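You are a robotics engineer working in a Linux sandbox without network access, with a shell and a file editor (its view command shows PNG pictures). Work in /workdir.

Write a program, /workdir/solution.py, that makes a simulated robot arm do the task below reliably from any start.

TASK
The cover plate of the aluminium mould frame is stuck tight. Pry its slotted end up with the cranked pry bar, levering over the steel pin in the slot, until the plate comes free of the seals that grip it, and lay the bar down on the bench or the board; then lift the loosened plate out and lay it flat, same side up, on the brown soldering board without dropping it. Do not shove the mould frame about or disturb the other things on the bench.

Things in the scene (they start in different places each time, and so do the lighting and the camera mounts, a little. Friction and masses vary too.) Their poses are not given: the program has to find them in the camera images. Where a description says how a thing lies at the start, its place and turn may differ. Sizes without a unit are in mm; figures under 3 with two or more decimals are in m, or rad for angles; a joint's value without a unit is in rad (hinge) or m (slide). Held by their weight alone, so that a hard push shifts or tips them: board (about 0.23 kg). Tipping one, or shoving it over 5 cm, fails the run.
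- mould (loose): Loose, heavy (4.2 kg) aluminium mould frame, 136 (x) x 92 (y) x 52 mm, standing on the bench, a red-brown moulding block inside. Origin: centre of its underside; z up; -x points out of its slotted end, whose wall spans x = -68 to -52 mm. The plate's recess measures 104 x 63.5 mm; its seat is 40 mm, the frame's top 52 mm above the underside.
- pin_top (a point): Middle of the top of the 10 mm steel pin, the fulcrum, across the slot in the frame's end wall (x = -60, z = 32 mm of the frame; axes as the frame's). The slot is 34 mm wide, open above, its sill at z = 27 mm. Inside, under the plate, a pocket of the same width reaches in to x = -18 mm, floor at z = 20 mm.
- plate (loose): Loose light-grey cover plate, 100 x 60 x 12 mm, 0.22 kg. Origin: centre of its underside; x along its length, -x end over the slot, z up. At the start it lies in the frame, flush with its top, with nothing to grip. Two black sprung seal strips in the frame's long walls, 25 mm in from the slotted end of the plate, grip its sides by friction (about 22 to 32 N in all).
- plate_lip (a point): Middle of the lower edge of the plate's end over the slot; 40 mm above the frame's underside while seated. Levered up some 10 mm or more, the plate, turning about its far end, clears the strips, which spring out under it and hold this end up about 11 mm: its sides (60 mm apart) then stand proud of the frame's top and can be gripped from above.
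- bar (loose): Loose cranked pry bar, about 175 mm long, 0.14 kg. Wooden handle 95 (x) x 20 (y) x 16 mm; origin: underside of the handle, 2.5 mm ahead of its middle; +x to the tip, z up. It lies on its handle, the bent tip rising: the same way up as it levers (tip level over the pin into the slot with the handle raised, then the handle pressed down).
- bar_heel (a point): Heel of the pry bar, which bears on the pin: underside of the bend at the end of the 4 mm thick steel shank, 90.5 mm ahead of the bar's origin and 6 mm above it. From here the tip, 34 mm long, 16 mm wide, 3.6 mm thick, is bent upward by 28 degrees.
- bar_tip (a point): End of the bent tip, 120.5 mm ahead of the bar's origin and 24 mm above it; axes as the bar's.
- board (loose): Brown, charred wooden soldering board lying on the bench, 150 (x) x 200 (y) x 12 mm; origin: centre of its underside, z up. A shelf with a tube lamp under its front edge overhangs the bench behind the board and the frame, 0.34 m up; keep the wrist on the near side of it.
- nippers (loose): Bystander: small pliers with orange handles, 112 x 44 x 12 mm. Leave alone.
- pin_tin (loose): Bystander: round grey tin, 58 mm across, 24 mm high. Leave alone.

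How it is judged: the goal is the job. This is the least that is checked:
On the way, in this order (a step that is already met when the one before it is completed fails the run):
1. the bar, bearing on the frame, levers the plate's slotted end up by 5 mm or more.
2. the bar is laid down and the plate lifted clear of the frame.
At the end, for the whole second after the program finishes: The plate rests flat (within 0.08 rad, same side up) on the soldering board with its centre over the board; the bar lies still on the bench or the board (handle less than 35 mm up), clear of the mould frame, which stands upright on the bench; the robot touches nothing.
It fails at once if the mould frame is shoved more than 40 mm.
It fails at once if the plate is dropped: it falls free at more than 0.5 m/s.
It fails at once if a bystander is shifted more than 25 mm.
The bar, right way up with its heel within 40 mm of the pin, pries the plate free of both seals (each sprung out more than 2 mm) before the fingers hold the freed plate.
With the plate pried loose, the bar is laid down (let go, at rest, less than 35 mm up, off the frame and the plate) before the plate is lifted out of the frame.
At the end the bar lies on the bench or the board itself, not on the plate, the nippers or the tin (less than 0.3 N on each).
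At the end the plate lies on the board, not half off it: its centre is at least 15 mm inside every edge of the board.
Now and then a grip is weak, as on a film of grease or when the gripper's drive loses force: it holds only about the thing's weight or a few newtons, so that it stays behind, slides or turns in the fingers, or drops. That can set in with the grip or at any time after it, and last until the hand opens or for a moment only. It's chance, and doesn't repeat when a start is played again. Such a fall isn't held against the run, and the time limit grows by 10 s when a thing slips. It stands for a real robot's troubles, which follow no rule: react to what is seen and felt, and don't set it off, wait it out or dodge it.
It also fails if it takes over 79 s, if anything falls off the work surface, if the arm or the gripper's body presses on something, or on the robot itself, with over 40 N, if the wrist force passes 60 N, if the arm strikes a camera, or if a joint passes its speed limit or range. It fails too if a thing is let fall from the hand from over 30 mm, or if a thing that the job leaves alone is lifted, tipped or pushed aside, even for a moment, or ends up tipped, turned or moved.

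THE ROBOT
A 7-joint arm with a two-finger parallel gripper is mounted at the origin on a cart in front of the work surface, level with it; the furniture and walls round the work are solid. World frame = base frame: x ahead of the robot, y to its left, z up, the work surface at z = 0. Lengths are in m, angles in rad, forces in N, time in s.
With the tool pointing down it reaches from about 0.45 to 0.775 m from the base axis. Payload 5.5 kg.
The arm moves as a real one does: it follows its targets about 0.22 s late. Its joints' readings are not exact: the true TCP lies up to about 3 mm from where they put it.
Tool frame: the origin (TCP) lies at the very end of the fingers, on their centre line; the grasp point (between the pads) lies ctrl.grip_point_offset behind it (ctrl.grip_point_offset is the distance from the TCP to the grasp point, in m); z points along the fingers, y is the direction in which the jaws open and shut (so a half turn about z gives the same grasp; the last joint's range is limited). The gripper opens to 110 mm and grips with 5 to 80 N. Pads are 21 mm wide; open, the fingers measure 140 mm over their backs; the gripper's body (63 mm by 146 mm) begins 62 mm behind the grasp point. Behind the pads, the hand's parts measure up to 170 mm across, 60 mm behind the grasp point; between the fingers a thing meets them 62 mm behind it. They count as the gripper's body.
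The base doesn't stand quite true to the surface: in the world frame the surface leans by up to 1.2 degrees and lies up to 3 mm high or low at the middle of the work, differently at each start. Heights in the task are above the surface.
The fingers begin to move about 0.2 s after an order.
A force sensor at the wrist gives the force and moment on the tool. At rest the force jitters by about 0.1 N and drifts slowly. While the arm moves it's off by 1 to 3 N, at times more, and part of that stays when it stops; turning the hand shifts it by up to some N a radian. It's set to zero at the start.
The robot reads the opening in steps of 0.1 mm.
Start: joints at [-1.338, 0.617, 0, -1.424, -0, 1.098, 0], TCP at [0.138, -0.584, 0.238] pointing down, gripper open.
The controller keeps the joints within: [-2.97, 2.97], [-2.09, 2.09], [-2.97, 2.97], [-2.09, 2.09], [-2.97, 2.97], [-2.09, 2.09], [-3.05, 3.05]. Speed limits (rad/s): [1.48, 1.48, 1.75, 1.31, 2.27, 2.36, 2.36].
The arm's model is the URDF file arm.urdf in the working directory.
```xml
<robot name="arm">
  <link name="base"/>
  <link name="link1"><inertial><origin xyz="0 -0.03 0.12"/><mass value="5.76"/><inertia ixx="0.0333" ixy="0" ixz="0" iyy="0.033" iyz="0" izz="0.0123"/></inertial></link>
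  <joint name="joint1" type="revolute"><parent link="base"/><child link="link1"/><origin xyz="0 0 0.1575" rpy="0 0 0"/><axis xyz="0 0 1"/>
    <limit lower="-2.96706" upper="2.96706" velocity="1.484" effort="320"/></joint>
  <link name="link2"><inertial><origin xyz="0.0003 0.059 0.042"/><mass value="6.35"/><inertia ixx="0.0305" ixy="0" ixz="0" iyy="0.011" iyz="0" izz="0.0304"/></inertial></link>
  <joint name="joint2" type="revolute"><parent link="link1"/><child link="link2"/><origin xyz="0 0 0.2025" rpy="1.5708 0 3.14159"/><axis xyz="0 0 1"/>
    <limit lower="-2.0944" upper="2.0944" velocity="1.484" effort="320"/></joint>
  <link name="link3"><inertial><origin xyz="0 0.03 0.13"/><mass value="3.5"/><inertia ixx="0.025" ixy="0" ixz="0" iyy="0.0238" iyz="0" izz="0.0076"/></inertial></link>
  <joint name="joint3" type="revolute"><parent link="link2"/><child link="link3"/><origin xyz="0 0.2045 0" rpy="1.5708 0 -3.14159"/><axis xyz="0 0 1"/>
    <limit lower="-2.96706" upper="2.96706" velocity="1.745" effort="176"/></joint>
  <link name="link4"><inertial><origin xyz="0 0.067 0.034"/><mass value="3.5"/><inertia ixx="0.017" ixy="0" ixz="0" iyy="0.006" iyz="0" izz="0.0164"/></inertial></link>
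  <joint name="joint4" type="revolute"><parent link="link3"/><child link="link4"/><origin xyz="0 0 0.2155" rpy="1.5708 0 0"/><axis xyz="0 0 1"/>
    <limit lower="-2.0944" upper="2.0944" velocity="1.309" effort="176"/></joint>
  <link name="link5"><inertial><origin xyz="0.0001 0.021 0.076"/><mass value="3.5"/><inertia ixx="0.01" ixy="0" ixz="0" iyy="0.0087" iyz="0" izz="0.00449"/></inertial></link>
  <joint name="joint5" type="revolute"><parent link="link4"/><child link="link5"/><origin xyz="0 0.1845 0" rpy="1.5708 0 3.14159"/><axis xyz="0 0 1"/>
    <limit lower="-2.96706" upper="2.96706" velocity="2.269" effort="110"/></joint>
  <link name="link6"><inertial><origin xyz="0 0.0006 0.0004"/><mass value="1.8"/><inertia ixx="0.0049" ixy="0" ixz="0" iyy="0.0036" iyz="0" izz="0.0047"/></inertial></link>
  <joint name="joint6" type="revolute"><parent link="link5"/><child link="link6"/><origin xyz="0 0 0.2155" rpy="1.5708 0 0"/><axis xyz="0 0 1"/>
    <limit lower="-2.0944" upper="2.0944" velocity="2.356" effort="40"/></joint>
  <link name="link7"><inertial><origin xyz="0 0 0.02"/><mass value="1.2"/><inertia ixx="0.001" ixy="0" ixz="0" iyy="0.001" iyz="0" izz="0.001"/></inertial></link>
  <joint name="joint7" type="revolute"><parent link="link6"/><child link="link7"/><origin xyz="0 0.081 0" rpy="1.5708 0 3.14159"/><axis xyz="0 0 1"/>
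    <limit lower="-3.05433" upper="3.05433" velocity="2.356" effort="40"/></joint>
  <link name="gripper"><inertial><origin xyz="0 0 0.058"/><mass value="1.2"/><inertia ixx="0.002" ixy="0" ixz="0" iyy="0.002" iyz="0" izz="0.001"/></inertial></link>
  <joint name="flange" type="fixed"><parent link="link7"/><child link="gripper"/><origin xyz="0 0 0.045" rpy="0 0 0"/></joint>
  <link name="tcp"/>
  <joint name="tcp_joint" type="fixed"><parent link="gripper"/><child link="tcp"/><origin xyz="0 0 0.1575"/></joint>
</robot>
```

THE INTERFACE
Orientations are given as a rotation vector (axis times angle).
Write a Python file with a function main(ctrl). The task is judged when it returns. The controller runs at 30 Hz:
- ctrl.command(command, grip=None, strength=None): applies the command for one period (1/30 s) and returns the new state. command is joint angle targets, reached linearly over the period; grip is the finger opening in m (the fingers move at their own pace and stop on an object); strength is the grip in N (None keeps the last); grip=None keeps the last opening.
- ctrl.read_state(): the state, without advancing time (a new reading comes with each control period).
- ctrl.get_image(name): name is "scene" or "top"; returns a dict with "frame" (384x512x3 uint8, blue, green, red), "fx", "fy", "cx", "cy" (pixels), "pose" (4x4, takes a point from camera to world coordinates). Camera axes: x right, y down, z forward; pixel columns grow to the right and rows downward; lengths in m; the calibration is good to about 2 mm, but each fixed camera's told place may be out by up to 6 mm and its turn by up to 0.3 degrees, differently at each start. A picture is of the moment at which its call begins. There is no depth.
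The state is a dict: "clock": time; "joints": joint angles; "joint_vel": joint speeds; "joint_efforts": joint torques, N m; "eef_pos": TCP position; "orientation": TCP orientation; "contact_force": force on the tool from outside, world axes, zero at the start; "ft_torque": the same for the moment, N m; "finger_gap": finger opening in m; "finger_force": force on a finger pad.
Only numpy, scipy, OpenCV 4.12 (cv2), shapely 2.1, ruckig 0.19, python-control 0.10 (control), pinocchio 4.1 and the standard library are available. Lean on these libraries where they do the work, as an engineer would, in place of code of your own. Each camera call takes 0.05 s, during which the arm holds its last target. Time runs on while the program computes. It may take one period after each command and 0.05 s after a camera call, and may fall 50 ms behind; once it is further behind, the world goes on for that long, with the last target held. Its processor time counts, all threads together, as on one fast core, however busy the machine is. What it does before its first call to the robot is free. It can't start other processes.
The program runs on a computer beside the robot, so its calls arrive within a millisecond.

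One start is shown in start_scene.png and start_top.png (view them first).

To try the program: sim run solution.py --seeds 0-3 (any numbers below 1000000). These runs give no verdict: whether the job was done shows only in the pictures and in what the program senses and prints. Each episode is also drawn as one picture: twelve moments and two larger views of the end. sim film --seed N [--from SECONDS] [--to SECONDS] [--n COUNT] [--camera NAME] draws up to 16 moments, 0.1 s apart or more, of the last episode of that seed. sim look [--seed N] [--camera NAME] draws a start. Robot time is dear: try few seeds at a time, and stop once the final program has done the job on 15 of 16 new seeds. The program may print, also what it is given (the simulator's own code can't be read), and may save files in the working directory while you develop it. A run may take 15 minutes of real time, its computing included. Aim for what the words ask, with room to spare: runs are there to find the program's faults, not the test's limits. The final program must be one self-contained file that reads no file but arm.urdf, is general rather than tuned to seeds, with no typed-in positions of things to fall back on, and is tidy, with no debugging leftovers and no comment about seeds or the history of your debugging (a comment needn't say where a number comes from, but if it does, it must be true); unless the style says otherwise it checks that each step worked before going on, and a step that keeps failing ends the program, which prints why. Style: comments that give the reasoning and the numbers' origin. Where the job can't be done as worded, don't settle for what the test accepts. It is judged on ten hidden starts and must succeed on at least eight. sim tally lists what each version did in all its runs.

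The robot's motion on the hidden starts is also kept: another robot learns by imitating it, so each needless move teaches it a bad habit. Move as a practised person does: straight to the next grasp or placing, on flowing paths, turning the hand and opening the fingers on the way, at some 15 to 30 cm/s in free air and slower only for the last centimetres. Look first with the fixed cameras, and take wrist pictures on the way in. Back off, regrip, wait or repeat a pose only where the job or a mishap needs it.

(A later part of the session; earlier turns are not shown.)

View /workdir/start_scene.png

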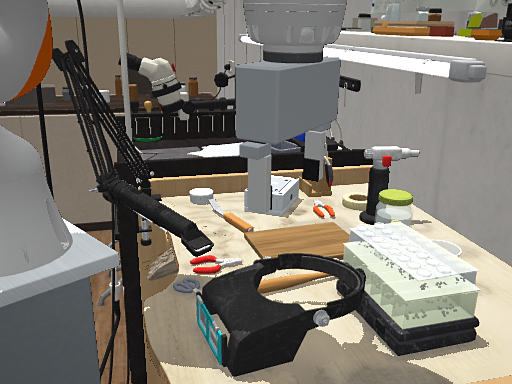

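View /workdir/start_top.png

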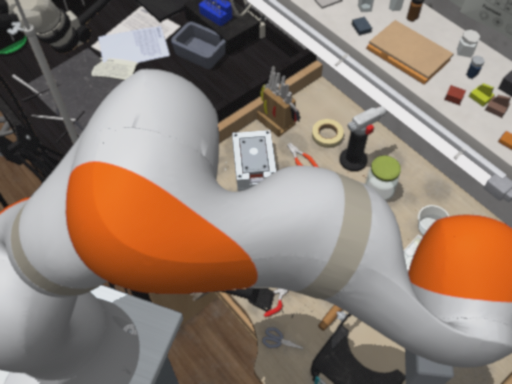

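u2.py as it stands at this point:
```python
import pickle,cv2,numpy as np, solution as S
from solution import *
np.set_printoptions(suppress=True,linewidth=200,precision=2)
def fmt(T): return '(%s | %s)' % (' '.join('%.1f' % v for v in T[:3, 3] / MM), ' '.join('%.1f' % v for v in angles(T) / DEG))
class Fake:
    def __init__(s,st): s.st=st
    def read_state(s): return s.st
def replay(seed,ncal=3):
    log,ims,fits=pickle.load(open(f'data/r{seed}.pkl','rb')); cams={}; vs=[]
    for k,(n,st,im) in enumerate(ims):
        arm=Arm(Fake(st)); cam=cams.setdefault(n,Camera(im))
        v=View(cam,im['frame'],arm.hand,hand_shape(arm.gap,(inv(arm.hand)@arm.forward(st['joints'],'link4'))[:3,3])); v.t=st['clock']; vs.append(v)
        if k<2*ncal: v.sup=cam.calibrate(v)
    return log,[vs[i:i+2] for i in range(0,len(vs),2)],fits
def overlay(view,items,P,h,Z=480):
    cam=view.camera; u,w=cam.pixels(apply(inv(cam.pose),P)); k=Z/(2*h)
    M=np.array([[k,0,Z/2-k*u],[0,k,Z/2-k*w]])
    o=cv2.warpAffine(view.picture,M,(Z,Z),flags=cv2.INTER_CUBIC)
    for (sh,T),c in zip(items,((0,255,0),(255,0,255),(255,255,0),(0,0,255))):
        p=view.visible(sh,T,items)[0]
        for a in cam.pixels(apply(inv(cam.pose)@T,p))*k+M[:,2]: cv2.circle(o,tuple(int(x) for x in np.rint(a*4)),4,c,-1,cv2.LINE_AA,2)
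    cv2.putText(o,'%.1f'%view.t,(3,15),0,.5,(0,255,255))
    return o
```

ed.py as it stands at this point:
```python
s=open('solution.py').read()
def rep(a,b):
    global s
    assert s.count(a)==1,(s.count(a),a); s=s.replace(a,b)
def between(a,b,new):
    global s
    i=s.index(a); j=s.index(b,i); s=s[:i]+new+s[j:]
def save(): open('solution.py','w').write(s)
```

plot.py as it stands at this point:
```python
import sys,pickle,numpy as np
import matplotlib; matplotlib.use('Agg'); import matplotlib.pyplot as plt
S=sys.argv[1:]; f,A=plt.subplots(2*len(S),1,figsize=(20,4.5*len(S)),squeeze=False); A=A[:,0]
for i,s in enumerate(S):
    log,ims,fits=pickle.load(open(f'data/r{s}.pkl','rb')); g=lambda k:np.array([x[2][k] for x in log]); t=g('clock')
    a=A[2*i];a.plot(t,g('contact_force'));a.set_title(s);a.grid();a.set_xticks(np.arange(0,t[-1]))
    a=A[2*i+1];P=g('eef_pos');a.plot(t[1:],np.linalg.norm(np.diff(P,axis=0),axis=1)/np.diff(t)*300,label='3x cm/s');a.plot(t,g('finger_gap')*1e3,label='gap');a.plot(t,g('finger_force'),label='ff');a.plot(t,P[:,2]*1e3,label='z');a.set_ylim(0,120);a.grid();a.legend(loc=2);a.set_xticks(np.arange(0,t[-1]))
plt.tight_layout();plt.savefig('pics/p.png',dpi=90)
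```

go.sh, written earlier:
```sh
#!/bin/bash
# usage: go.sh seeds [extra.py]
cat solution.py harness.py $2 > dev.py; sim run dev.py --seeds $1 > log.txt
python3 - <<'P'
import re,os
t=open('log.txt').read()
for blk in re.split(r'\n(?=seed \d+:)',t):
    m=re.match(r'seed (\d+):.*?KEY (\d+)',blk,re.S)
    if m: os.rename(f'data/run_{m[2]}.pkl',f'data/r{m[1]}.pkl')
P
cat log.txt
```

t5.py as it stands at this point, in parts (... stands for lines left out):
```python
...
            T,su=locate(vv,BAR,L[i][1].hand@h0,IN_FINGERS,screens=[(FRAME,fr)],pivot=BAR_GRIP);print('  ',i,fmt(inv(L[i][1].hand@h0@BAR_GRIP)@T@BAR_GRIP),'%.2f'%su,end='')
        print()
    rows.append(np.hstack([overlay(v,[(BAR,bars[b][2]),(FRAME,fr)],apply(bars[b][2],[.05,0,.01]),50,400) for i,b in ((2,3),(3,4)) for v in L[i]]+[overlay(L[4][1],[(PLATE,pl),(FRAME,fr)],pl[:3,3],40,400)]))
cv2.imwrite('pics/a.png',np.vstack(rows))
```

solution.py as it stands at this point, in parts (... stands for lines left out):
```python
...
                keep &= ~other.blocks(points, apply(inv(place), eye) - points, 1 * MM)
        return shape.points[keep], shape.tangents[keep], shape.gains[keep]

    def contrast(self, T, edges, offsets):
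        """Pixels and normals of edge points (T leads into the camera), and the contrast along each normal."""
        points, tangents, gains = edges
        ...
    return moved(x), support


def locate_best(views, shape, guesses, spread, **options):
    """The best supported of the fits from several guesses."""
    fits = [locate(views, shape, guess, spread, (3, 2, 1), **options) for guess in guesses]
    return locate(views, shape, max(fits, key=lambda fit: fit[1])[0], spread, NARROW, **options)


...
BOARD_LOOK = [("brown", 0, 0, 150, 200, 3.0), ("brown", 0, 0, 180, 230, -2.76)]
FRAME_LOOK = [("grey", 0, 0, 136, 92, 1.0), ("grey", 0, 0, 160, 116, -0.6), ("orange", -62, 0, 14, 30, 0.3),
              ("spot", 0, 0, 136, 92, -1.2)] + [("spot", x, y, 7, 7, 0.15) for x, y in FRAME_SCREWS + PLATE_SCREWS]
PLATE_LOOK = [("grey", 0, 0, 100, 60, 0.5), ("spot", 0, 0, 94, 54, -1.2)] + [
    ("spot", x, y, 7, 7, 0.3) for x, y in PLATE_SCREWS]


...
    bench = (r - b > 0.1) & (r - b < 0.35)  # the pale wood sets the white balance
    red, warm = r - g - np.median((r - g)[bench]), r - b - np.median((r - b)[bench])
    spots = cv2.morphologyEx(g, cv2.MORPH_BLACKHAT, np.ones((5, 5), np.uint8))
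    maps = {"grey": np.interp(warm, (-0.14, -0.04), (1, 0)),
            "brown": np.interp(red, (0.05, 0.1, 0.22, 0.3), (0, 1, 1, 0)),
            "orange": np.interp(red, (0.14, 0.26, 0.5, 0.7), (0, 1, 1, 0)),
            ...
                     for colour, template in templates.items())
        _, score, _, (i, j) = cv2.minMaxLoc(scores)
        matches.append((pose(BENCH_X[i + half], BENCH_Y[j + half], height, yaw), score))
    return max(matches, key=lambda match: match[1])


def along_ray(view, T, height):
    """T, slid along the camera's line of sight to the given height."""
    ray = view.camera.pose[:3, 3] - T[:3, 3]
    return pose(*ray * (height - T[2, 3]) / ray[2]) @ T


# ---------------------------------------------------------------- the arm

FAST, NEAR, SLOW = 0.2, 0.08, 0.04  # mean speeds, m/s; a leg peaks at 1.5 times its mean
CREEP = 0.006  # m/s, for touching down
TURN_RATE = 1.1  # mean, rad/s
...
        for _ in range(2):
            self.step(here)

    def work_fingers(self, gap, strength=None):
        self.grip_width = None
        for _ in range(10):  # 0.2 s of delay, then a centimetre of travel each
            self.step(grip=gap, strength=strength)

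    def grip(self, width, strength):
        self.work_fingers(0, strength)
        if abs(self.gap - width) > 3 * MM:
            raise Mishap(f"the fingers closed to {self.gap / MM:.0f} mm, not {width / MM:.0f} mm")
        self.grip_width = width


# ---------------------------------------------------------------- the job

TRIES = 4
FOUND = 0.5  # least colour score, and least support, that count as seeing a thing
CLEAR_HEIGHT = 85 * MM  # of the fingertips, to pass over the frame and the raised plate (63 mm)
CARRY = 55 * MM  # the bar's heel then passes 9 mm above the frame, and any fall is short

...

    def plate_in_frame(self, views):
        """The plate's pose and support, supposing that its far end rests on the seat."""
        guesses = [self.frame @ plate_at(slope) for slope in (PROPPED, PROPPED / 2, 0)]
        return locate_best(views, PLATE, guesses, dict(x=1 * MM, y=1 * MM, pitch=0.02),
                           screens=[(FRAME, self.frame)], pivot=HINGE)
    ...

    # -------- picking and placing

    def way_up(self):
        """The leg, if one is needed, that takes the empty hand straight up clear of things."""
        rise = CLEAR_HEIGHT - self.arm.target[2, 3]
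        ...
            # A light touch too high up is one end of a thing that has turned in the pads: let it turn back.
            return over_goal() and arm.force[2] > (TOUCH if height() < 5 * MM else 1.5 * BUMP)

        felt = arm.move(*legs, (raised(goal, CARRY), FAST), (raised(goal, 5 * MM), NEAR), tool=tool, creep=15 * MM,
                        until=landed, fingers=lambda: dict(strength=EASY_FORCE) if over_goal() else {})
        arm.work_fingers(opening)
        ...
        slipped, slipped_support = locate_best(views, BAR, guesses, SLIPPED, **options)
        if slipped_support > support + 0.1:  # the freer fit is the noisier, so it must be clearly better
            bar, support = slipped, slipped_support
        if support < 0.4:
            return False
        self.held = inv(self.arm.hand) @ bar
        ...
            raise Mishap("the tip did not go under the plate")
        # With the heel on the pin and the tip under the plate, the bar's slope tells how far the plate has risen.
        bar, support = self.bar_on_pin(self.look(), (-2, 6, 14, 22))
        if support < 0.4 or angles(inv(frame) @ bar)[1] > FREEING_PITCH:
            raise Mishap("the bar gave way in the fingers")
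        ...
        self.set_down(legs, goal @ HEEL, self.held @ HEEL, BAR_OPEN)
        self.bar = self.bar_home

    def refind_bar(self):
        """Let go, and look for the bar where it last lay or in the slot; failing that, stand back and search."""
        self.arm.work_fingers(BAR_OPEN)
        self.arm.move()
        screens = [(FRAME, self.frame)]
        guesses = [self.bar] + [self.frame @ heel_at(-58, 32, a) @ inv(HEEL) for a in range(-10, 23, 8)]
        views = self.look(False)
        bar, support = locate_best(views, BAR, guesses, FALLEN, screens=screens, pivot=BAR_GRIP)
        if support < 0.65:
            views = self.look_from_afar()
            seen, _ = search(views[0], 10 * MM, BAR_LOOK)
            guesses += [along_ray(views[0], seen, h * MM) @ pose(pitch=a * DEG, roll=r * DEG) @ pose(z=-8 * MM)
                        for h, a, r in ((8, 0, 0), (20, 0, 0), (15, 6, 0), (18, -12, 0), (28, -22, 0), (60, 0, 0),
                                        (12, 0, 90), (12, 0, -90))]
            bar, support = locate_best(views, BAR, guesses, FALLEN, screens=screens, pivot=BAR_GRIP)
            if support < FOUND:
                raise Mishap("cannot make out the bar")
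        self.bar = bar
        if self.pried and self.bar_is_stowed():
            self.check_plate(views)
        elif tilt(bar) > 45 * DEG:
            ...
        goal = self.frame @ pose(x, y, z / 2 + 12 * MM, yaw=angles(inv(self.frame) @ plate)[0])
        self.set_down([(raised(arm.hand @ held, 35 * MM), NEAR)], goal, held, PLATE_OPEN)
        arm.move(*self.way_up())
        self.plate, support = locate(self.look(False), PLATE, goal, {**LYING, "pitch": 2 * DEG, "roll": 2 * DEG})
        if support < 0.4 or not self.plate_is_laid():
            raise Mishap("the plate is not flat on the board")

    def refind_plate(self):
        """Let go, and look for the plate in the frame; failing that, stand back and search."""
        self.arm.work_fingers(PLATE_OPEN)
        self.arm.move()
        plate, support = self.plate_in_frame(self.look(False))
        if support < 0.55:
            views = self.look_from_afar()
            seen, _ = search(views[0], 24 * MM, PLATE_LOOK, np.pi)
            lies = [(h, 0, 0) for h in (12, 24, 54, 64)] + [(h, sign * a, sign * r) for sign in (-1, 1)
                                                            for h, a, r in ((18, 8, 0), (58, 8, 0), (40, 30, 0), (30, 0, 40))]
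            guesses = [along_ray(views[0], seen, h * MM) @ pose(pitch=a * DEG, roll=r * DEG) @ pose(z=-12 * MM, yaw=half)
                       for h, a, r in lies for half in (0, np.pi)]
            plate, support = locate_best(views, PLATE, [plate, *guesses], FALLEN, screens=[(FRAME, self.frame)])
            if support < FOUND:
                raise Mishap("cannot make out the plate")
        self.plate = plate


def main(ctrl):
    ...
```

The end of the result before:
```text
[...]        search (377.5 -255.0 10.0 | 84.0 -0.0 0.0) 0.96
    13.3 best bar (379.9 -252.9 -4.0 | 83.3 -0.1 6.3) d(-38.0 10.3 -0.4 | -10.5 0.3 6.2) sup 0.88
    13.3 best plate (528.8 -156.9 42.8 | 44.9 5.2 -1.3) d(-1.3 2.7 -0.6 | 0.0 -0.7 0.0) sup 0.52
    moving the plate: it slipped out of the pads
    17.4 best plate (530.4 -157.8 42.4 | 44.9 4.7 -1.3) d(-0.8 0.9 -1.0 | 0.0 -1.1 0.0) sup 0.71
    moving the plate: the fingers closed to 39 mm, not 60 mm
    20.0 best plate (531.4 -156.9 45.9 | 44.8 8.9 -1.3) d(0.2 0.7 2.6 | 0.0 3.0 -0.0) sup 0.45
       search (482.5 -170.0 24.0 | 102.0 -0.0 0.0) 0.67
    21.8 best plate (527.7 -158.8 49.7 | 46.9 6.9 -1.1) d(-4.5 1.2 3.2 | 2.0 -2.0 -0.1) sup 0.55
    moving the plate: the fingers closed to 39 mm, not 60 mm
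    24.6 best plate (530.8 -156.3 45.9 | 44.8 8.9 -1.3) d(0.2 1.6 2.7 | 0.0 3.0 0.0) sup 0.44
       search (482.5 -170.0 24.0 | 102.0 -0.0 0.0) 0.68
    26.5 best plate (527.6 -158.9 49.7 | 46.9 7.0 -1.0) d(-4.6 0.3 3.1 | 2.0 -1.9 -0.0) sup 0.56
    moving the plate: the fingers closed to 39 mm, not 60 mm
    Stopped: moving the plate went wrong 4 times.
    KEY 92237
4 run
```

```bash
cd /workdir; cat > ov.py <<'E'
from u2 import *; import sys
SH=dict(frame=FRAME,bar=BAR,plate=PLATE,board=BOARD); o=[]
for a in sys.argv[1:]:
    s,t=a.split(':'); log,L,fits=replay(s,2); f=min([f for f in fits if f[1] in('bar','plate')][::-1],key=lambda f:abs(f[0]-float(t))); vs=min(L,key=lambda v:abs(v[0].t-f[0]))
    o.append(np.vstack([overlay(v,[(SH[f[1]],f[2])],f[2][:3,3],55,400) for v in vs]))
cv2.imwrite('pics/a.png',np.hstack(o))
E
python3 ov.py 2:8.7 3:13.3 3:17.4 3:21.8 1:17.7; mkdir -p keep; for s in 1 2 3; do cp data/r$s.pkl data/rk$s.pkl; done
```

View /workdir/pics/a.png

View /workdir/pics/p.png

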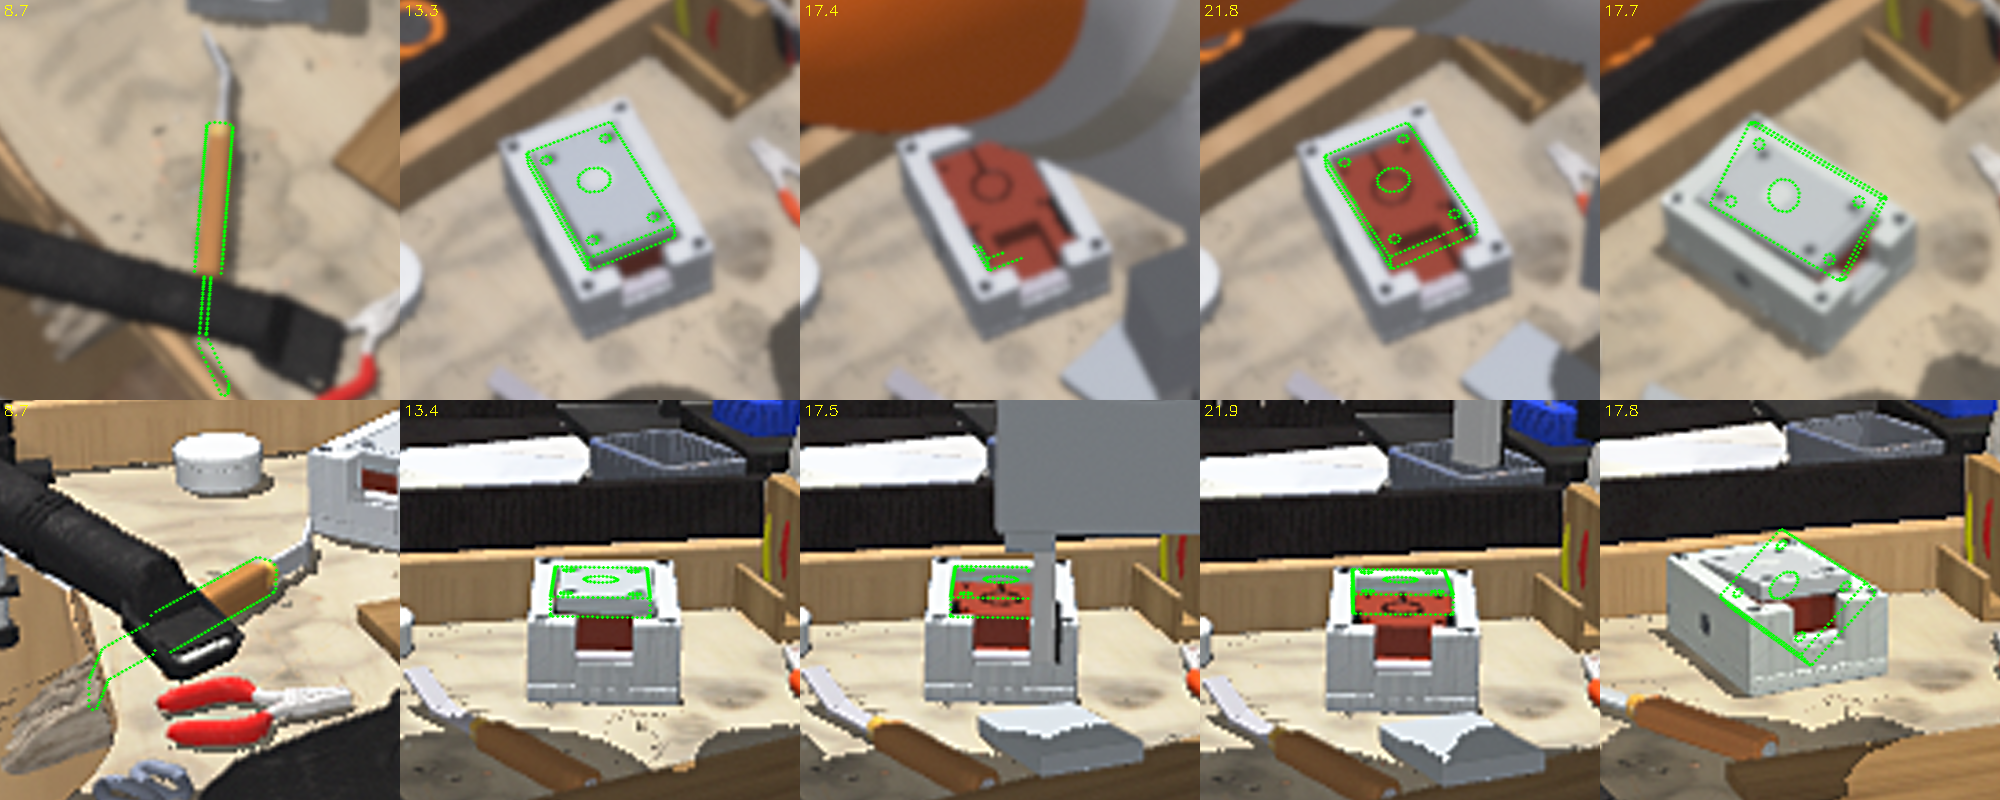

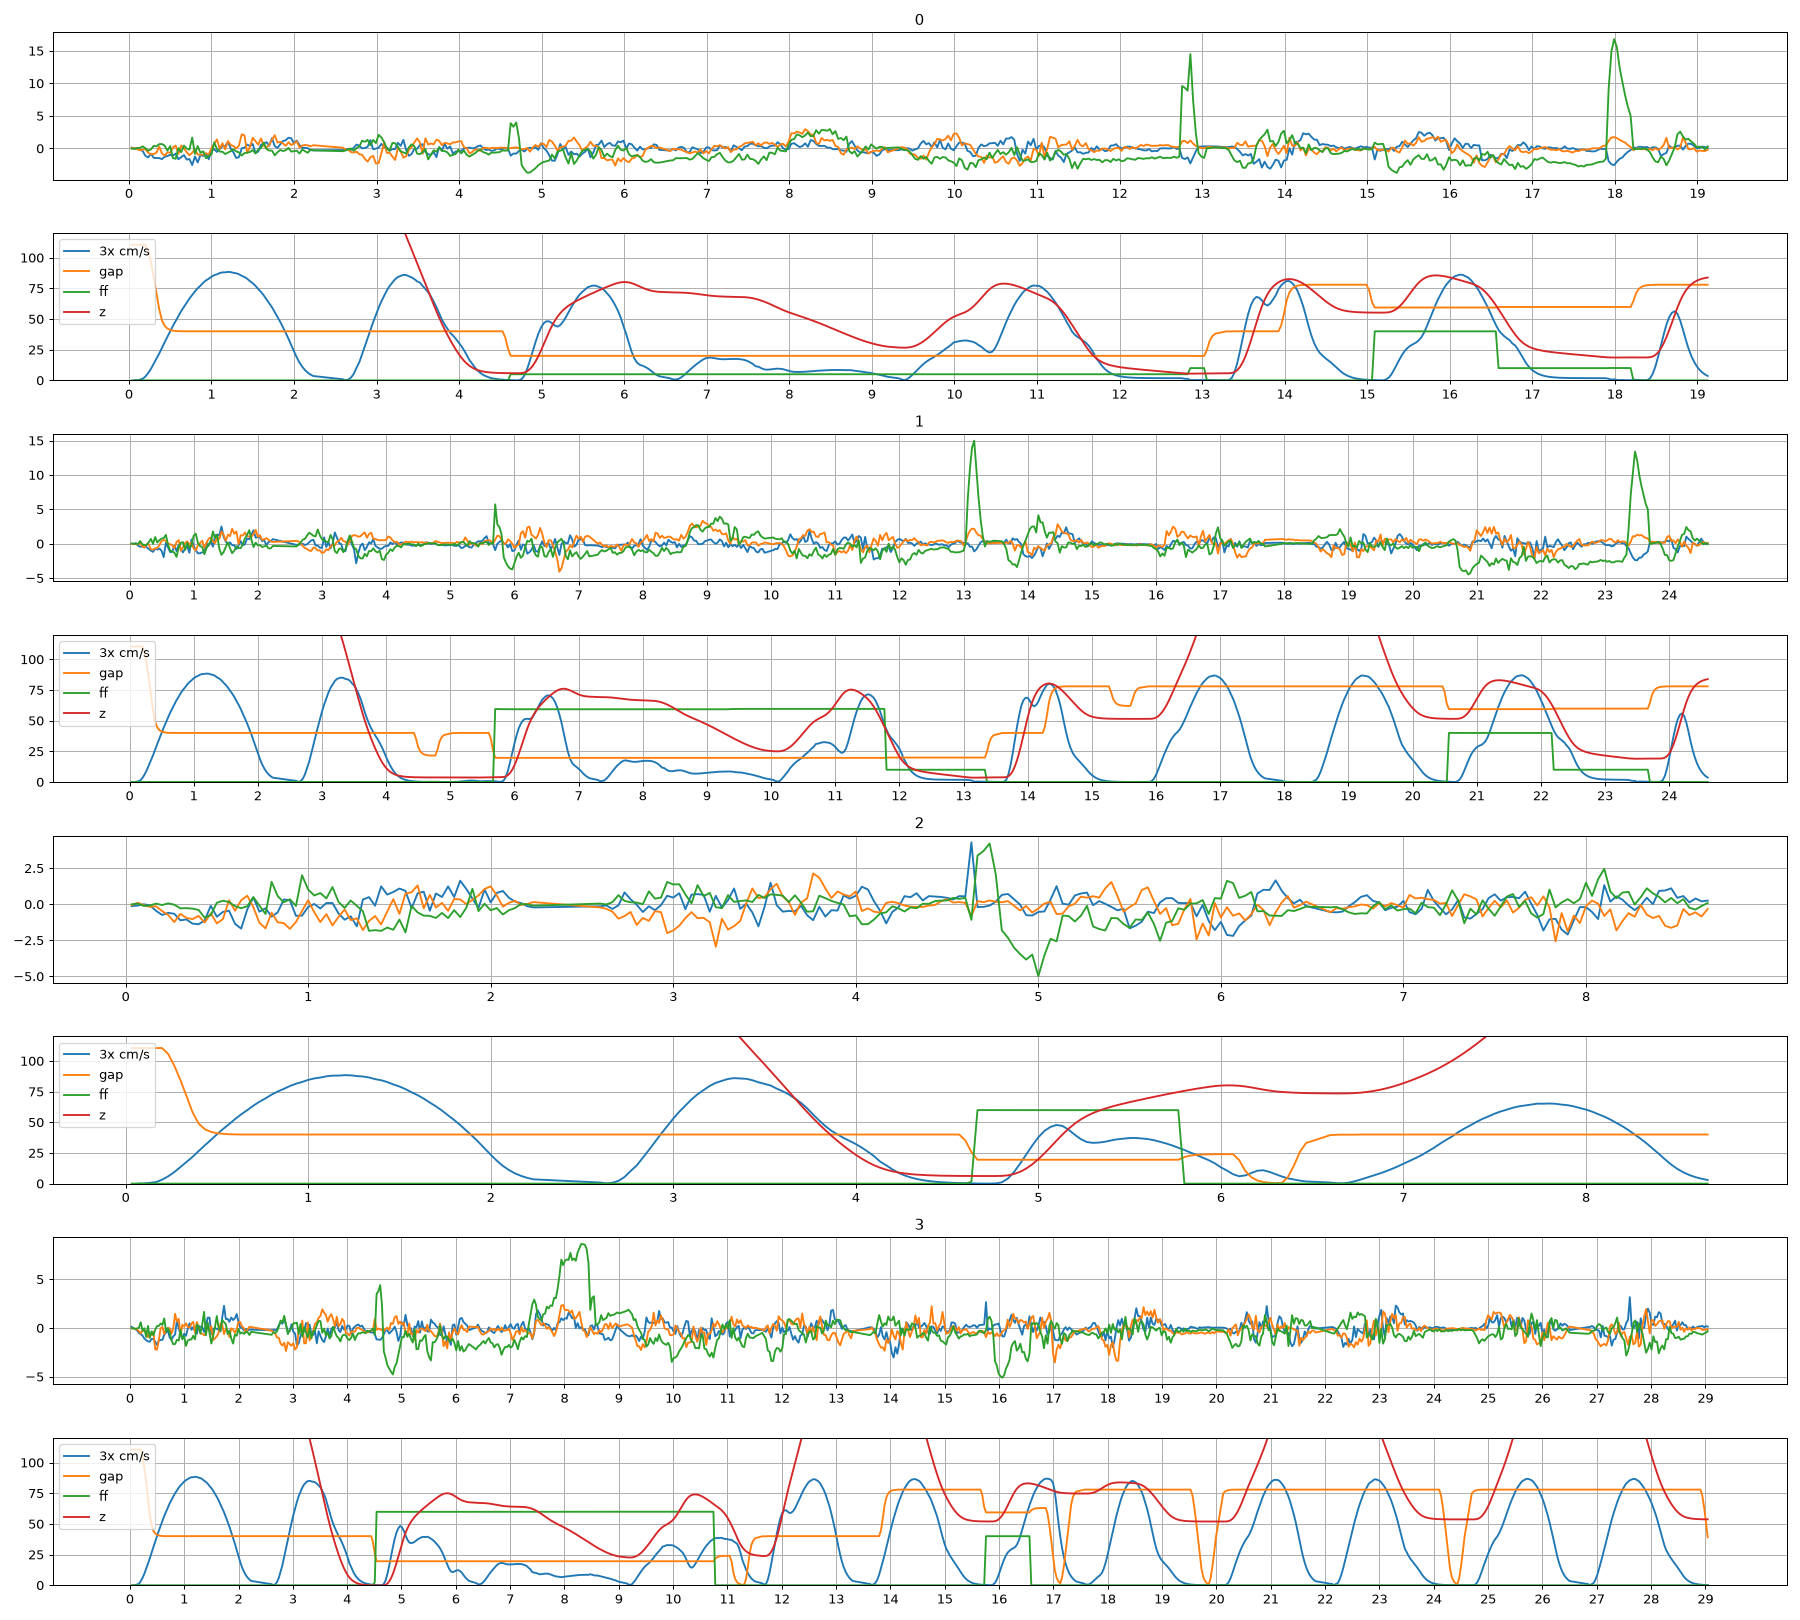

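```bash
cd /workdir; python3 - <<'E'
from ed import *
rep('''    def contrast(self, T''','''    def redness(self, points):
        """The red tint at those of the world points that the arm does not hide."""
        local = apply(inv(self.hand), points)
        seen = ~self.hand_shape.blocks(local, apply(inv(self.hand), self.camera.pose[:3, 3]) - local)
        at = self.camera.pixels(apply(inv(self.camera.pose), points)).astype(np.float32)
        return cv2.remap(self.features, at[None], None, cv2.INTER_LINEAR)[0, seen, 1]

    def contrast(self, T''')
rep('''"grey": np.interp(warm, (-0.14, -0.04), (1, 0)),''','''"grey": np.interp(warm, (-0.14, -0.04), (1, 0)) * (plan[..., 1] > 60),''')
rep('''PLATE_LOOK = [("grey", 0, 0, 100, 60, 0.5), ("spot", 0, 0, 94, 54, -1.2)] + [
    ("spot", x, y, 7, 7, 0.3) for x, y in PLATE_SCREWS]''','''PLATE_LOOK = [("grey", 0, 0, 100, 60, 0.5), ("orange", 0, 0, 94, 54, -1.0), ("spot", 0, 0, 94, 54, -1.2)] + [
    ("spot", x, y, 7, 7, 0.3) for x, y in PLATE_SCREWS]''')
between("    def work_fingers","        self.grip_width = width",'''    def work_fingers(self, gap, strength=None):
        """Order the fingers to move and wait out their 0.2 s of delay and their travel."""
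        self.grip_width = None
        for period in range(30):
            before = self.gap
            self.step(grip=gap, strength=strength)
            if period > 7 and abs(self.gap - before) < 1 * MM:
                break

    def grip(self, width, strength):
        self.work_fingers(0, strength)
        if abs(self.gap - width) > 3 * MM:
            raise Mishap(f"the fingers closed to {self.gap / MM:.0f} mm, not {width / MM:.0f} mm")
        if self.state["finger_force"] < strength / 4:
            raise Mishap("the grip feels weak")
''')
rep("(raised(goal, 5 * MM), NEAR), tool=tool, creep=15 * MM","(raised(goal, 3.5 * MM), NEAR), tool=tool, creep=12 * MM")
between("    def refind_bar","        self.bar = bar\n",'''    def refind_bar(self):
        """Let go, and look for the bar under the hand; failing that, stand back and search."""
        self.arm.work_fingers(BAR_OPEN)
        self.arm.move()
        views, screens = self.look(calibrate=False), [(FRAME, self.frame)]

        def usual_places():
            return [locate(views, BAR, self.bar_home, LYING), self.bar_on_pin(views, range(-10, 23, 8))]

        bar, support = best_of(usual_places())
        if support < 0.7 or not self.hand_is_over(bar @ BAR_GRIP):
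            views = self.look_from_afar()
            seen, _ = search(views[0], 10 * MM, BAR_LOOK)
            guesses = fallen_poses(views[0], seen, BAR_LIES, 8 * MM)
            spread = {**FALLEN, "roll": 0.5 * DEG}  # the handle settles on one of its flats
            bar, support = best_of([*usual_places(), locate_best(views, BAR, guesses, spread, screens=screens, pivot=BAR_GRIP)])
            if support < FOUND:
                raise Mishap("cannot make out the bar")
''')
rep('''    return locate(views, shape, max(fits, key=lambda fit: fit[1])[0], spread, NARROW, **options)''','''    return locate(views, shape, best_of(fits)[0], spread, NARROW, **options)''')
rep("    return max(matches, key=lambda match: match[1])","    return best_of(matches)")
rep('''def locate_best(''','''def best_of(scored):
    return max(scored, key=lambda pair: pair[1])


def locate_best(''')
between("def along_ray","\n\n# ---------------------------------------------------------------- the arm",'''# How a dropped thing may lie: (height of the face seen in mm, pitch, roll in degrees). Flat on the
# bench, the board or the frame, propped on the edge of one of them, or, the bar, on its side.
BAR_LIES = [(8, 0, 0), (20, 0, 0), (60, 0, 0), (15, 6, 0), (18, -12, 0), (28, -22, 0), (10, 0, 90), (10, 0, -90)]
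PLATE_LIES = [(12, 0, 0), (24, 0, 0), (64, 0, 0), (18, 8, 0), (18, 0, 12), (58, 8, 0), (40, 30, 0)]


def fallen_poses(view, seen, lies, depth):
    """Poses, either way round, that would all show a face (`depth` above the origin) where it was seen."""
    ray = view.camera.pose[:3, 3] - seen[:3, 3]
    return [pose(*ray * (height * MM - seen[2, 3]) / ray[2]) @ seen
            @ pose(yaw=half_turn, pitch=pitch * DEG, roll=roll * DEG) @ pose(z=-depth)
            for height, pitch, roll in lies for half_turn in (0, np.pi)]
''')
between("    def refind_plate","\n\ndef main",'''    def refind_plate(self):
        """Let go, and look for the plate under the hand; failing that, stand back and search."""
        self.arm.work_fingers(PLATE_OPEN)
        self.arm.move()
        plate, support = self.plate_in_frame(self.look(calibrate=False))
        if support < FAINT or not self.hand_is_over(plate):
            views = self.look_from_afar()
            fits = [self.plate_in_frame(views)]
            seen, score = search(views[0], 24 * MM, PLATE_LOOK, np.pi)
            if score > 0.7:  # a grey patch without the screw heads scores 0.5
                guesses = fallen_poses(views[0], seen, PLATE_LIES, 12 * MM)
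                fits.append(locate_best(views, PLATE, guesses, FALLEN, screens=[(FRAME, self.frame)]))
            plate, support = best_of(fits)
            if support < FAINT:
                raise Mishap("cannot see the plate's top; it may have fallen upside down")
        self.plate = plate
''')
rep('''        guesses = [self.frame @ plate_at(slope)''','''        top = apply(self.frame @ plate_at(PROPPED / 2), box(np.linspace(-30, 40, 8), np.linspace(-22, 22, 5), [12]) * MM)
        redness = np.concatenate([view.redness(top) for view in views])
        if np.sum(redness > 0.8) > 0.15 * len(redness):  # the red moulding block shows: the recess is empty
            return self.frame @ plate_at(PROPPED), 0.0
        guesses = [self.frame @ plate_at(slope)''')
rep('''    def way_up(self):''','''    def hand_is_over(self, T):
        return norm(difference(self.arm.hand, T)[0][:2]) < 25 * MM

    def way_up(self):''')
rep("FOUND = 0.5  # least colour score, and least support, that count as seeing a thing\n","FOUND = 0.5  # least colour score, and least support, that count as finding a thing\nFAINT = 0.4  # least support for a thing that is half hidden, or grey on grey\n")
import ed; ed.s=ed.s.replace("support < 0.4","support < FAINT").replace("self.look(False)","self.look(calibrate=False)")
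save()
E
cat faults.py > f1.py; cat >> f1.py <<'E'
PLAN={0:[(1,3.3,.9,.022),(3,1.15,.3,.063)],4:[(1,.3,.4,.022),(3,.3,.5,.062)],6:[(1,1.0,.3,.023),(3,.62,.3,.063)],5:[(1,2.3,.3,.023),(3,1.6,.3,.063)]}
E
./go.sh 0,4,5,6 f1.py | grep -v "^ *2\.2\|drawn"; python3 plot.py 0 4 5 6
```

```text
seed 0: ran (28.05 s, 0.38 s of it while the program computed)
  peaks (forces smoothed over 0.04 s; joint_speed as a share of its limit): {'wrist_N': 16.79, 'joint_speed': 0.62}
  printed:
       search (540.0 -205.0 52.0 | 60.0 -0.0 0.0) 0.87
       search (392.5 -187.5 10.0 | 90.0 -0.0 0.0) 1.20
       search (412.5 -392.5 8.0 | 66.0 -0.0 0.0) 0.93
    6.4 frame (541.0 -204.0 1.3 | 60.9 -0.2 -0.7) d(1.8 -2.5 0.1 | -0.1 -0.0 -0.5) sup 0.85
    6.4 bar (444.4 -371.1 75.1 | 60.9 27.4 -0.2) d(-0.0 -0.0 -0.1 | 0.0 0.2 -0.0) sup 0.75
    6.4 best bar (444.2 -371.5 74.3 | 60.9 29.1 -0.2) d(-0.0 0.0 -1.0 | 0.0 1.9 0.0) sup 0.85
    9.2 best bar (470.4 -329.2 45.1 | 61.0 11.8 -0.7) d(4.4 0.2 21.2 | 0.3 14.0 0.1) sup 0.85
    prying with the bar: the bar gave way in the fingers
    9.7 bar (396.0 -186.4 7.4 | 89.9 -0.3 0.1) d(-0.3 -4.2 4.7 | -1.3 -0.0 -0.0) sup 0.06
    9.7 best bar (471.2 -329.6 45.3 | 61.2 12.0 -0.6) d(7.4 -0.6 33.2 | 0.5 22.1 0.2) sup 0.89
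    12.2 best bar (470.9 -328.3 24.0 | 60.6 -2.1 -0.7) d(4.5 0.4 0.1 | -0.3 0.1 0.0) sup 0.94
    15.6 halt at (391.5 -173.2 5.1 | 91.3 -0.3 -179.9) F [-0.6 -1.6  6.4] h -0.6
    16.0 frame (539.8 -203.8 1.1 | 61.2 -0.3 -0.5) d(-0.5 1.1 -0.3 | 0.3 -0.1 0.3) sup 0.86
    16.0 bar (391.5 -182.1 2.1 | 90.8 -0.4 0.2) d(4.1 0.2 -0.6 | -0.5 -0.2 0.1) sup 0.97
    16.0 best plate (539.9 -203.4 46.6 | 61.1 6.2 -0.5) d(0.3 -0.2 0.1 | 0.0 0.1 0.0) sup 0.67
    moving the plate: it slipped out of the pads
    19.9 best plate (537.6 -202.7 42.1 | 61.2 1.0 -0.5) d(0.3 2.1 -4.4 | 0.0 -5.1 0.0) sup 0.79
       search (457.5 -340.0 24.0 | 54.0 -0.0 0.0) 0.84
    21.4 best plate (456.6 -338.5 11.7 | 55.2 -0.1 0.2) d(-4.6 6.7 11.7 | 1.2 -0.1 0.2) sup 0.79
    25.4 halt at (415.7 -391.3 15.8 | 55.2 -0.3 179.6) F [-1.   0.8  7.6] h 0.3
    26.6 plate (414.9 -392.0 12.0 | 54.7 0.4 0.7) d(-1.0 0.3 0.6 | -0.5 0.8 1.1) sup 0.64
    Done: the plate lies on the board and the bar is laid down.
    KEY 70942
seed 4: ran (31.67 s, 0.57 s of it while the program computed)
  peaks (forces smoothed over 0.04 s; joint_speed as a share of its limit): {'wrist_N': 16.45, 'joint_speed': 0.71}
  printed:
       search (515.0 -165.0 52.0 | 18.0 -0.0 0.0) 1.03
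       search (395.0 -192.5 10.0 | 90.0 -0.0 0.0) 1.21
       search (420.0 -380.0 8.0 | 60.0 -0.0 0.0) 0.94
    prying with the bar: it slipped out of the pads
    5.8 bar (394.1 -190.9 1.5 | 89.1 0.5 0.2) d(0.0 0.3 0.1 | -2.6 0.1 0.1) sup 0.87
    5.8 best bar (379.6 -206.8 60.4 | 16.5 22.1 -0.8) d(11.1 3.8 47.4 | -2.3 31.4 -1.2) sup 0.29
       search (395.0 -192.5 10.0 | 90.0 -0.0 0.0) 1.22
    7.6 bar (394.3 -190.9 1.4 | 89.3 0.5 0.2) d(0.0 0.0 -0.0 | -2.4 0.1 0.1) sup 0.83
    7.6 best bar (381.7 -213.3 60.3 | 19.6 22.0 0.4) d(10.9 -3.0 47.3 | 1.1 31.3 0.6) sup 0.19
    7.6 best bar (394.1 -191.0 1.6 | 88.9 0.8 0.3) d(1.0 2.0 1.6 | -1.1 0.8 0.3) sup 0.83
    12.1 frame (513.7 -166.3 1.5 | 18.7 1.3 0.0) d(-1.7 -0.7 1.7 | 0.1 0.6 -0.0) sup 0.87
    12.1 bar (334.9 -225.8 76.8 | 18.8 28.1 0.1) d(-0.0 0.0 0.4 | 0.0 -0.0 0.0) sup 0.74
    12.1 best bar (335.0 -225.8 77.4 | 18.8 27.6 0.1) d(-0.2 0.0 1.0 | 0.0 -0.5 0.0) sup 0.74
    14.9 best bar (377.2 -212.6 28.6 | 19.1 -0.1 0.0) d(2.6 0.0 0.9 | 0.4 0.6 0.0) sup 0.92
    18.2 halt at (394.0 -177.9 4.6 | 91.7 0.4 -179.9) F [ 0.3 -0.9  3.9] h 0.6
    18.7 frame (513.6 -165.9 1.3 | 18.9 1.3 0.2) d(0.1 0.4 -0.2 | 0.2 0.0 0.2) sup 0.88
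    18.7 bar (394.5 -191.6 2.6 | 90.9 0.5 0.2) d(-0.6 -0.1 1.2 | -0.8 0.1 0.1) sup 0.89
    18.7 best plate (514.0 -164.5 46.7 | 18.9 7.4 0.2) d(-0.5 1.4 -0.2 | 0.0 -0.2 0.0) sup 0.79
    moving the plate: it slipped out of the pads
    22.4 best plate (515.6 -163.8 46.0 | 18.9 6.8 0.2) d(1.3 1.5 -0.6 | 0.0 -0.7 0.0) sup 0.78
    24.0 best plate (516.1 -164.3 46.0 | 18.9 6.9 0.2) d(1.6 0.9 -0.6 | 0.0 -0.7 0.0) sup 0.73
       search (540.0 -155.0 24.0 | 18.0 -0.0 0.0) 0.86
    24.0 best plate (515.9 -163.9 49.0 | 19.0 3.8 3.2) d(-34.1 -1.6 49.0 | 1.0 3.8 3.2) sup 0.67
    29.0 halt at (411.6 -383.4 22.6 | 18.9 -4.3 -179.8) F [-2.   1.5  8.9] h 0.6
    30.3 plate (422.8 -380.6 15.0 | 19.0 1.4 -0.4) d(-1.1 -1.0 1.5 | 0.1 0.1 -0.6) sup 0.80
    Done: the plate lies on the board and the bar is laid down.
    KEY 20452
seed 5: stopped at 24.15 s: the force at the wrist passed 60 N (24.15 s, 0.58 s of it while the program computed)
  peaks (forces smoothed over 0.04 s; joint_speed as a share of its limit): {'wrist_N': 66.89, 'joint_speed': 0.73}
  printed:
       search (507.5 -180.0 52.0 | 48.0 -0.0 0.0) 0.90
       search (372.5 -170.0 10.0 | 84.0 -0.0 0.0) 1.17
       search (415.0 -372.5 8.0 | 78.0 -0.0 0.0) 0.92
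    6.3 frame (511.6 -178.5 -2.5 | 45.6 -0.4 -0.1) d(1.8 -1.8 -0.9 | -0.6 -0.1 -0.5) sup 0.84
    6.3 bar (376.3 -316.7 71.4 | 46.5 26.7 0.5) d(0.0 0.0 -0.2 | 0.0 -0.2 0.0) sup 0.79
    6.3 best bar (376.5 -316.5 70.9 | 46.5 25.0 0.5) d(0.6 0.0 -0.5 | 0.0 -1.9 0.0) sup 0.81
    prying with the bar: it slipped out of the pads
    7.7 bar (377.7 -170.3 0.5 | 79.7 -0.2 0.1) d(-2.2 -5.2 1.4 | -3.8 -0.0 0.0) sup 0.07
    7.7 best bar (406.1 -279.4 11.0 | 44.8 -7.7 0.0) d(0.0 4.6 4.2 | -0.8 2.7 0.0) sup 0.61
       search (385.0 -302.5 10.0 | 42.0 -0.0 0.0) 1.01
    9.7 bar (378.4 -170.7 0.8 | 80.5 -0.2 0.1) d(-2.4 -6.0 1.8 | -3.1 -0.0 0.0) sup 0.07
    9.7 best bar (405.3 -280.2 11.4 | 44.7 -7.4 0.0) d(-1.0 4.7 4.7 | -0.9 3.0 0.0) sup 0.51
    9.7 best bar (384.1 -301.3 6.9 | 44.9 1.0 0.2) d(-0.9 2.0 6.9 | 2.9 1.0 0.2) sup 0.80
    13.0 frame (512.1 -178.8 -2.2 | 45.2 -0.5 -0.4) d(0.1 -0.6 0.3 | -0.3 -0.1 -0.3) sup 0.84
    13.0 bar (376.8 -314.7 70.2 | 45.6 26.6 0.1) d(-0.0 0.0 0.0 | 0.0 0.0 0.0) sup 0.69
    13.0 best bar (374.5 -317.1 73.4 | 45.6 25.8 0.1) d(-4.4 0.0 1.4 | 0.0 -0.8 0.0) sup 0.87
    15.8 best bar (410.4 -281.6 19.4 | 45.4 -2.5 -0.4) d(2.8 -0.4 -0.1 | 0.1 -0.1 0.0) sup 0.92
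    18.8 halt at (374.8 -150.3 1.0 | 83.6 0.6 -175.9) F [-0.8  0.3  5.2] h 0.6
    19.1 frame (510.6 -178.9 -1.5 | 45.9 -0.5 -0.1) d(-1.1 1.0 0.7 | 0.6 -0.1 0.3) sup 0.85
    19.1 bar (373.4 -166.6 -0.8 | 82.6 -0.3 0.1) d(1.0 -0.5 0.1 | -1.0 -0.2 0.0) sup 0.85
    19.1 best plate (510.0 -179.1 43.6 | 45.8 5.3 -0.1) d(-0.4 0.2 -0.5 | 0.0 -0.5 0.0) sup 0.68
    19.3 halt at (373.3 -150.1 1.1 | 83.6 0.6 -175.7) F [-18.7   1.4  24.5] h 0.6
    moving the plate: the fingers met something on the way down
    20.8 best plate (510.0 -179.0 43.6 | 45.8 5.3 -0.1) d(-0.4 0.2 -0.4 | 0.0 -0.5 0.0) sup 0.68
    22.6 best plate (510.5 -178.7 44.7 | 45.8 6.6 -0.1) d(0.1 0.2 0.7 | 0.0 0.8 0.0) sup 0.54
       search (510.0 -170.0 24.0 | 138.0 -0.0 0.0) 1.01
    22.6 best plate (520.4 -172.8 12.7 | 135.2 10.7 -0.3) d(-6.0 2.8 12.7 | -2.8 10.7 -0.3) sup 0.92
    KEY 06700
seed 6: stopped at 23.77 s: the force at the wrist passed 60 N (23.77 s, 0.56 s of it while the program computed)
  peaks (forces smoothed over 0.04 s; joint_speed as a share of its limit): {'wrist_N': 62.92, 'joint_speed': 0.71}
  printed:
       search (550.0 -177.5 52.0 | 54.0 -0.0 0.0) 0.80
       search (387.5 -212.5 10.0 | 102.0 -0.0 0.0) 0.93
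       search (397.5 -372.5 8.0 | 72.0 -0.0 0.0) 0.93
    prying with the bar: it slipped out of the pads
    6.2 bar (393.1 -218.9 5.2 | 104.2 -0.2 0.2) d(-6.0 -4.1 2.6 | 0.5 0.0 0.0) sup 0.05
    6.2 best bar (467.4 -297.8 42.7 | 55.4 10.9 0.2) d(3.3 -0.2 32.2 | 0.2 20.5 0.1) sup 0.16
       search (425.0 -275.0 10.0 | 78.0 -0.0 0.0) 0.91
    7.8 bar (393.4 -218.0 5.9 | 105.0 -0.2 0.2) d(-5.2 -4.7 3.3 | 1.3 0.1 0.0) sup 0.07
    7.8 best bar (472.0 -295.4 56.7 | 56.8 20.2 0.7) d(10.1 -2.6 45.2 | 1.7 29.8 0.9) sup 0.19
    7.8 best bar (419.0 -278.7 10.1 | 71.3 10.1 0.2) d(-5.5 6.1 10.1 | -6.7 10.1 0.2) sup 0.78
    11.2 frame (551.9 -177.0 -0.1 | 55.1 0.6 0.1) d(0.2 -0.9 0.8 | -0.1 0.3 -0.1) sup 0.85
    11.2 bar (442.1 -332.9 74.4 | 55.5 27.4 0.3) d(0.0 0.0 -0.1 | 0.0 -0.3 0.0) sup 0.77
    11.2 best bar (441.6 -333.6 74.9 | 55.5 26.5 0.3) d(-0.9 0.0 -0.1 | 0.0 -1.2 0.0) sup 0.81
    13.9 best bar (469.2 -296.6 24.4 | 55.4 -1.4 0.1) d(1.6 -0.5 -0.1 | 0.3 -0.0 0.0) sup 0.82
    17.1 halt at (384.5 -201.4 5.3 | 103.8 0.1 -179.8) F [-1.3  1.1 10.4] h -0.5
    17.6 frame (551.4 -176.6 -0.2 | 55.1 0.6 0.3) d(0.1 0.6 -0.2 | 0.0 -0.0 0.2) sup 0.87
    17.6 bar (387.9 -216.6 2.7 | 103.6 -0.4 0.3) d(-2.6 0.4 0.1 | -0.2 -0.1 0.1) sup 0.89
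    17.6 best plate (552.2 -175.5 44.9 | 55.2 6.7 0.3) d(0.6 0.2 -0.2 | 0.0 -0.3 0.0) sup 0.74
    moving the plate: it slipped out of the pads
    21.1 best plate (550.6 -174.9 43.7 | 55.2 5.2 0.3) d(0.3 1.9 -1.5 | 0.0 -1.8 0.0) sup 0.58
    22.2 best plate (551.4 -177.7 38.6 | 55.1 -0.7 0.3) d(-0.9 -0.3 -6.8 | 0.0 -7.6 0.0) sup 0.41
       search (570.0 -160.0 24.0 | 54.0 -0.0 0.0) 0.88
    22.2 best plate (561.6 -159.2 29.3 | -127.3 34.3 2.5) d(-11.8 11.8 29.3 | 178.7 34.3 2.5) sup 0.63
    23.8 halt at (546.6 -178.0 57.3 | 54.9 -32.8 177.0) F [-31.1 -22.8  85.1] h 42.4
    KEY 65247
4 run
```

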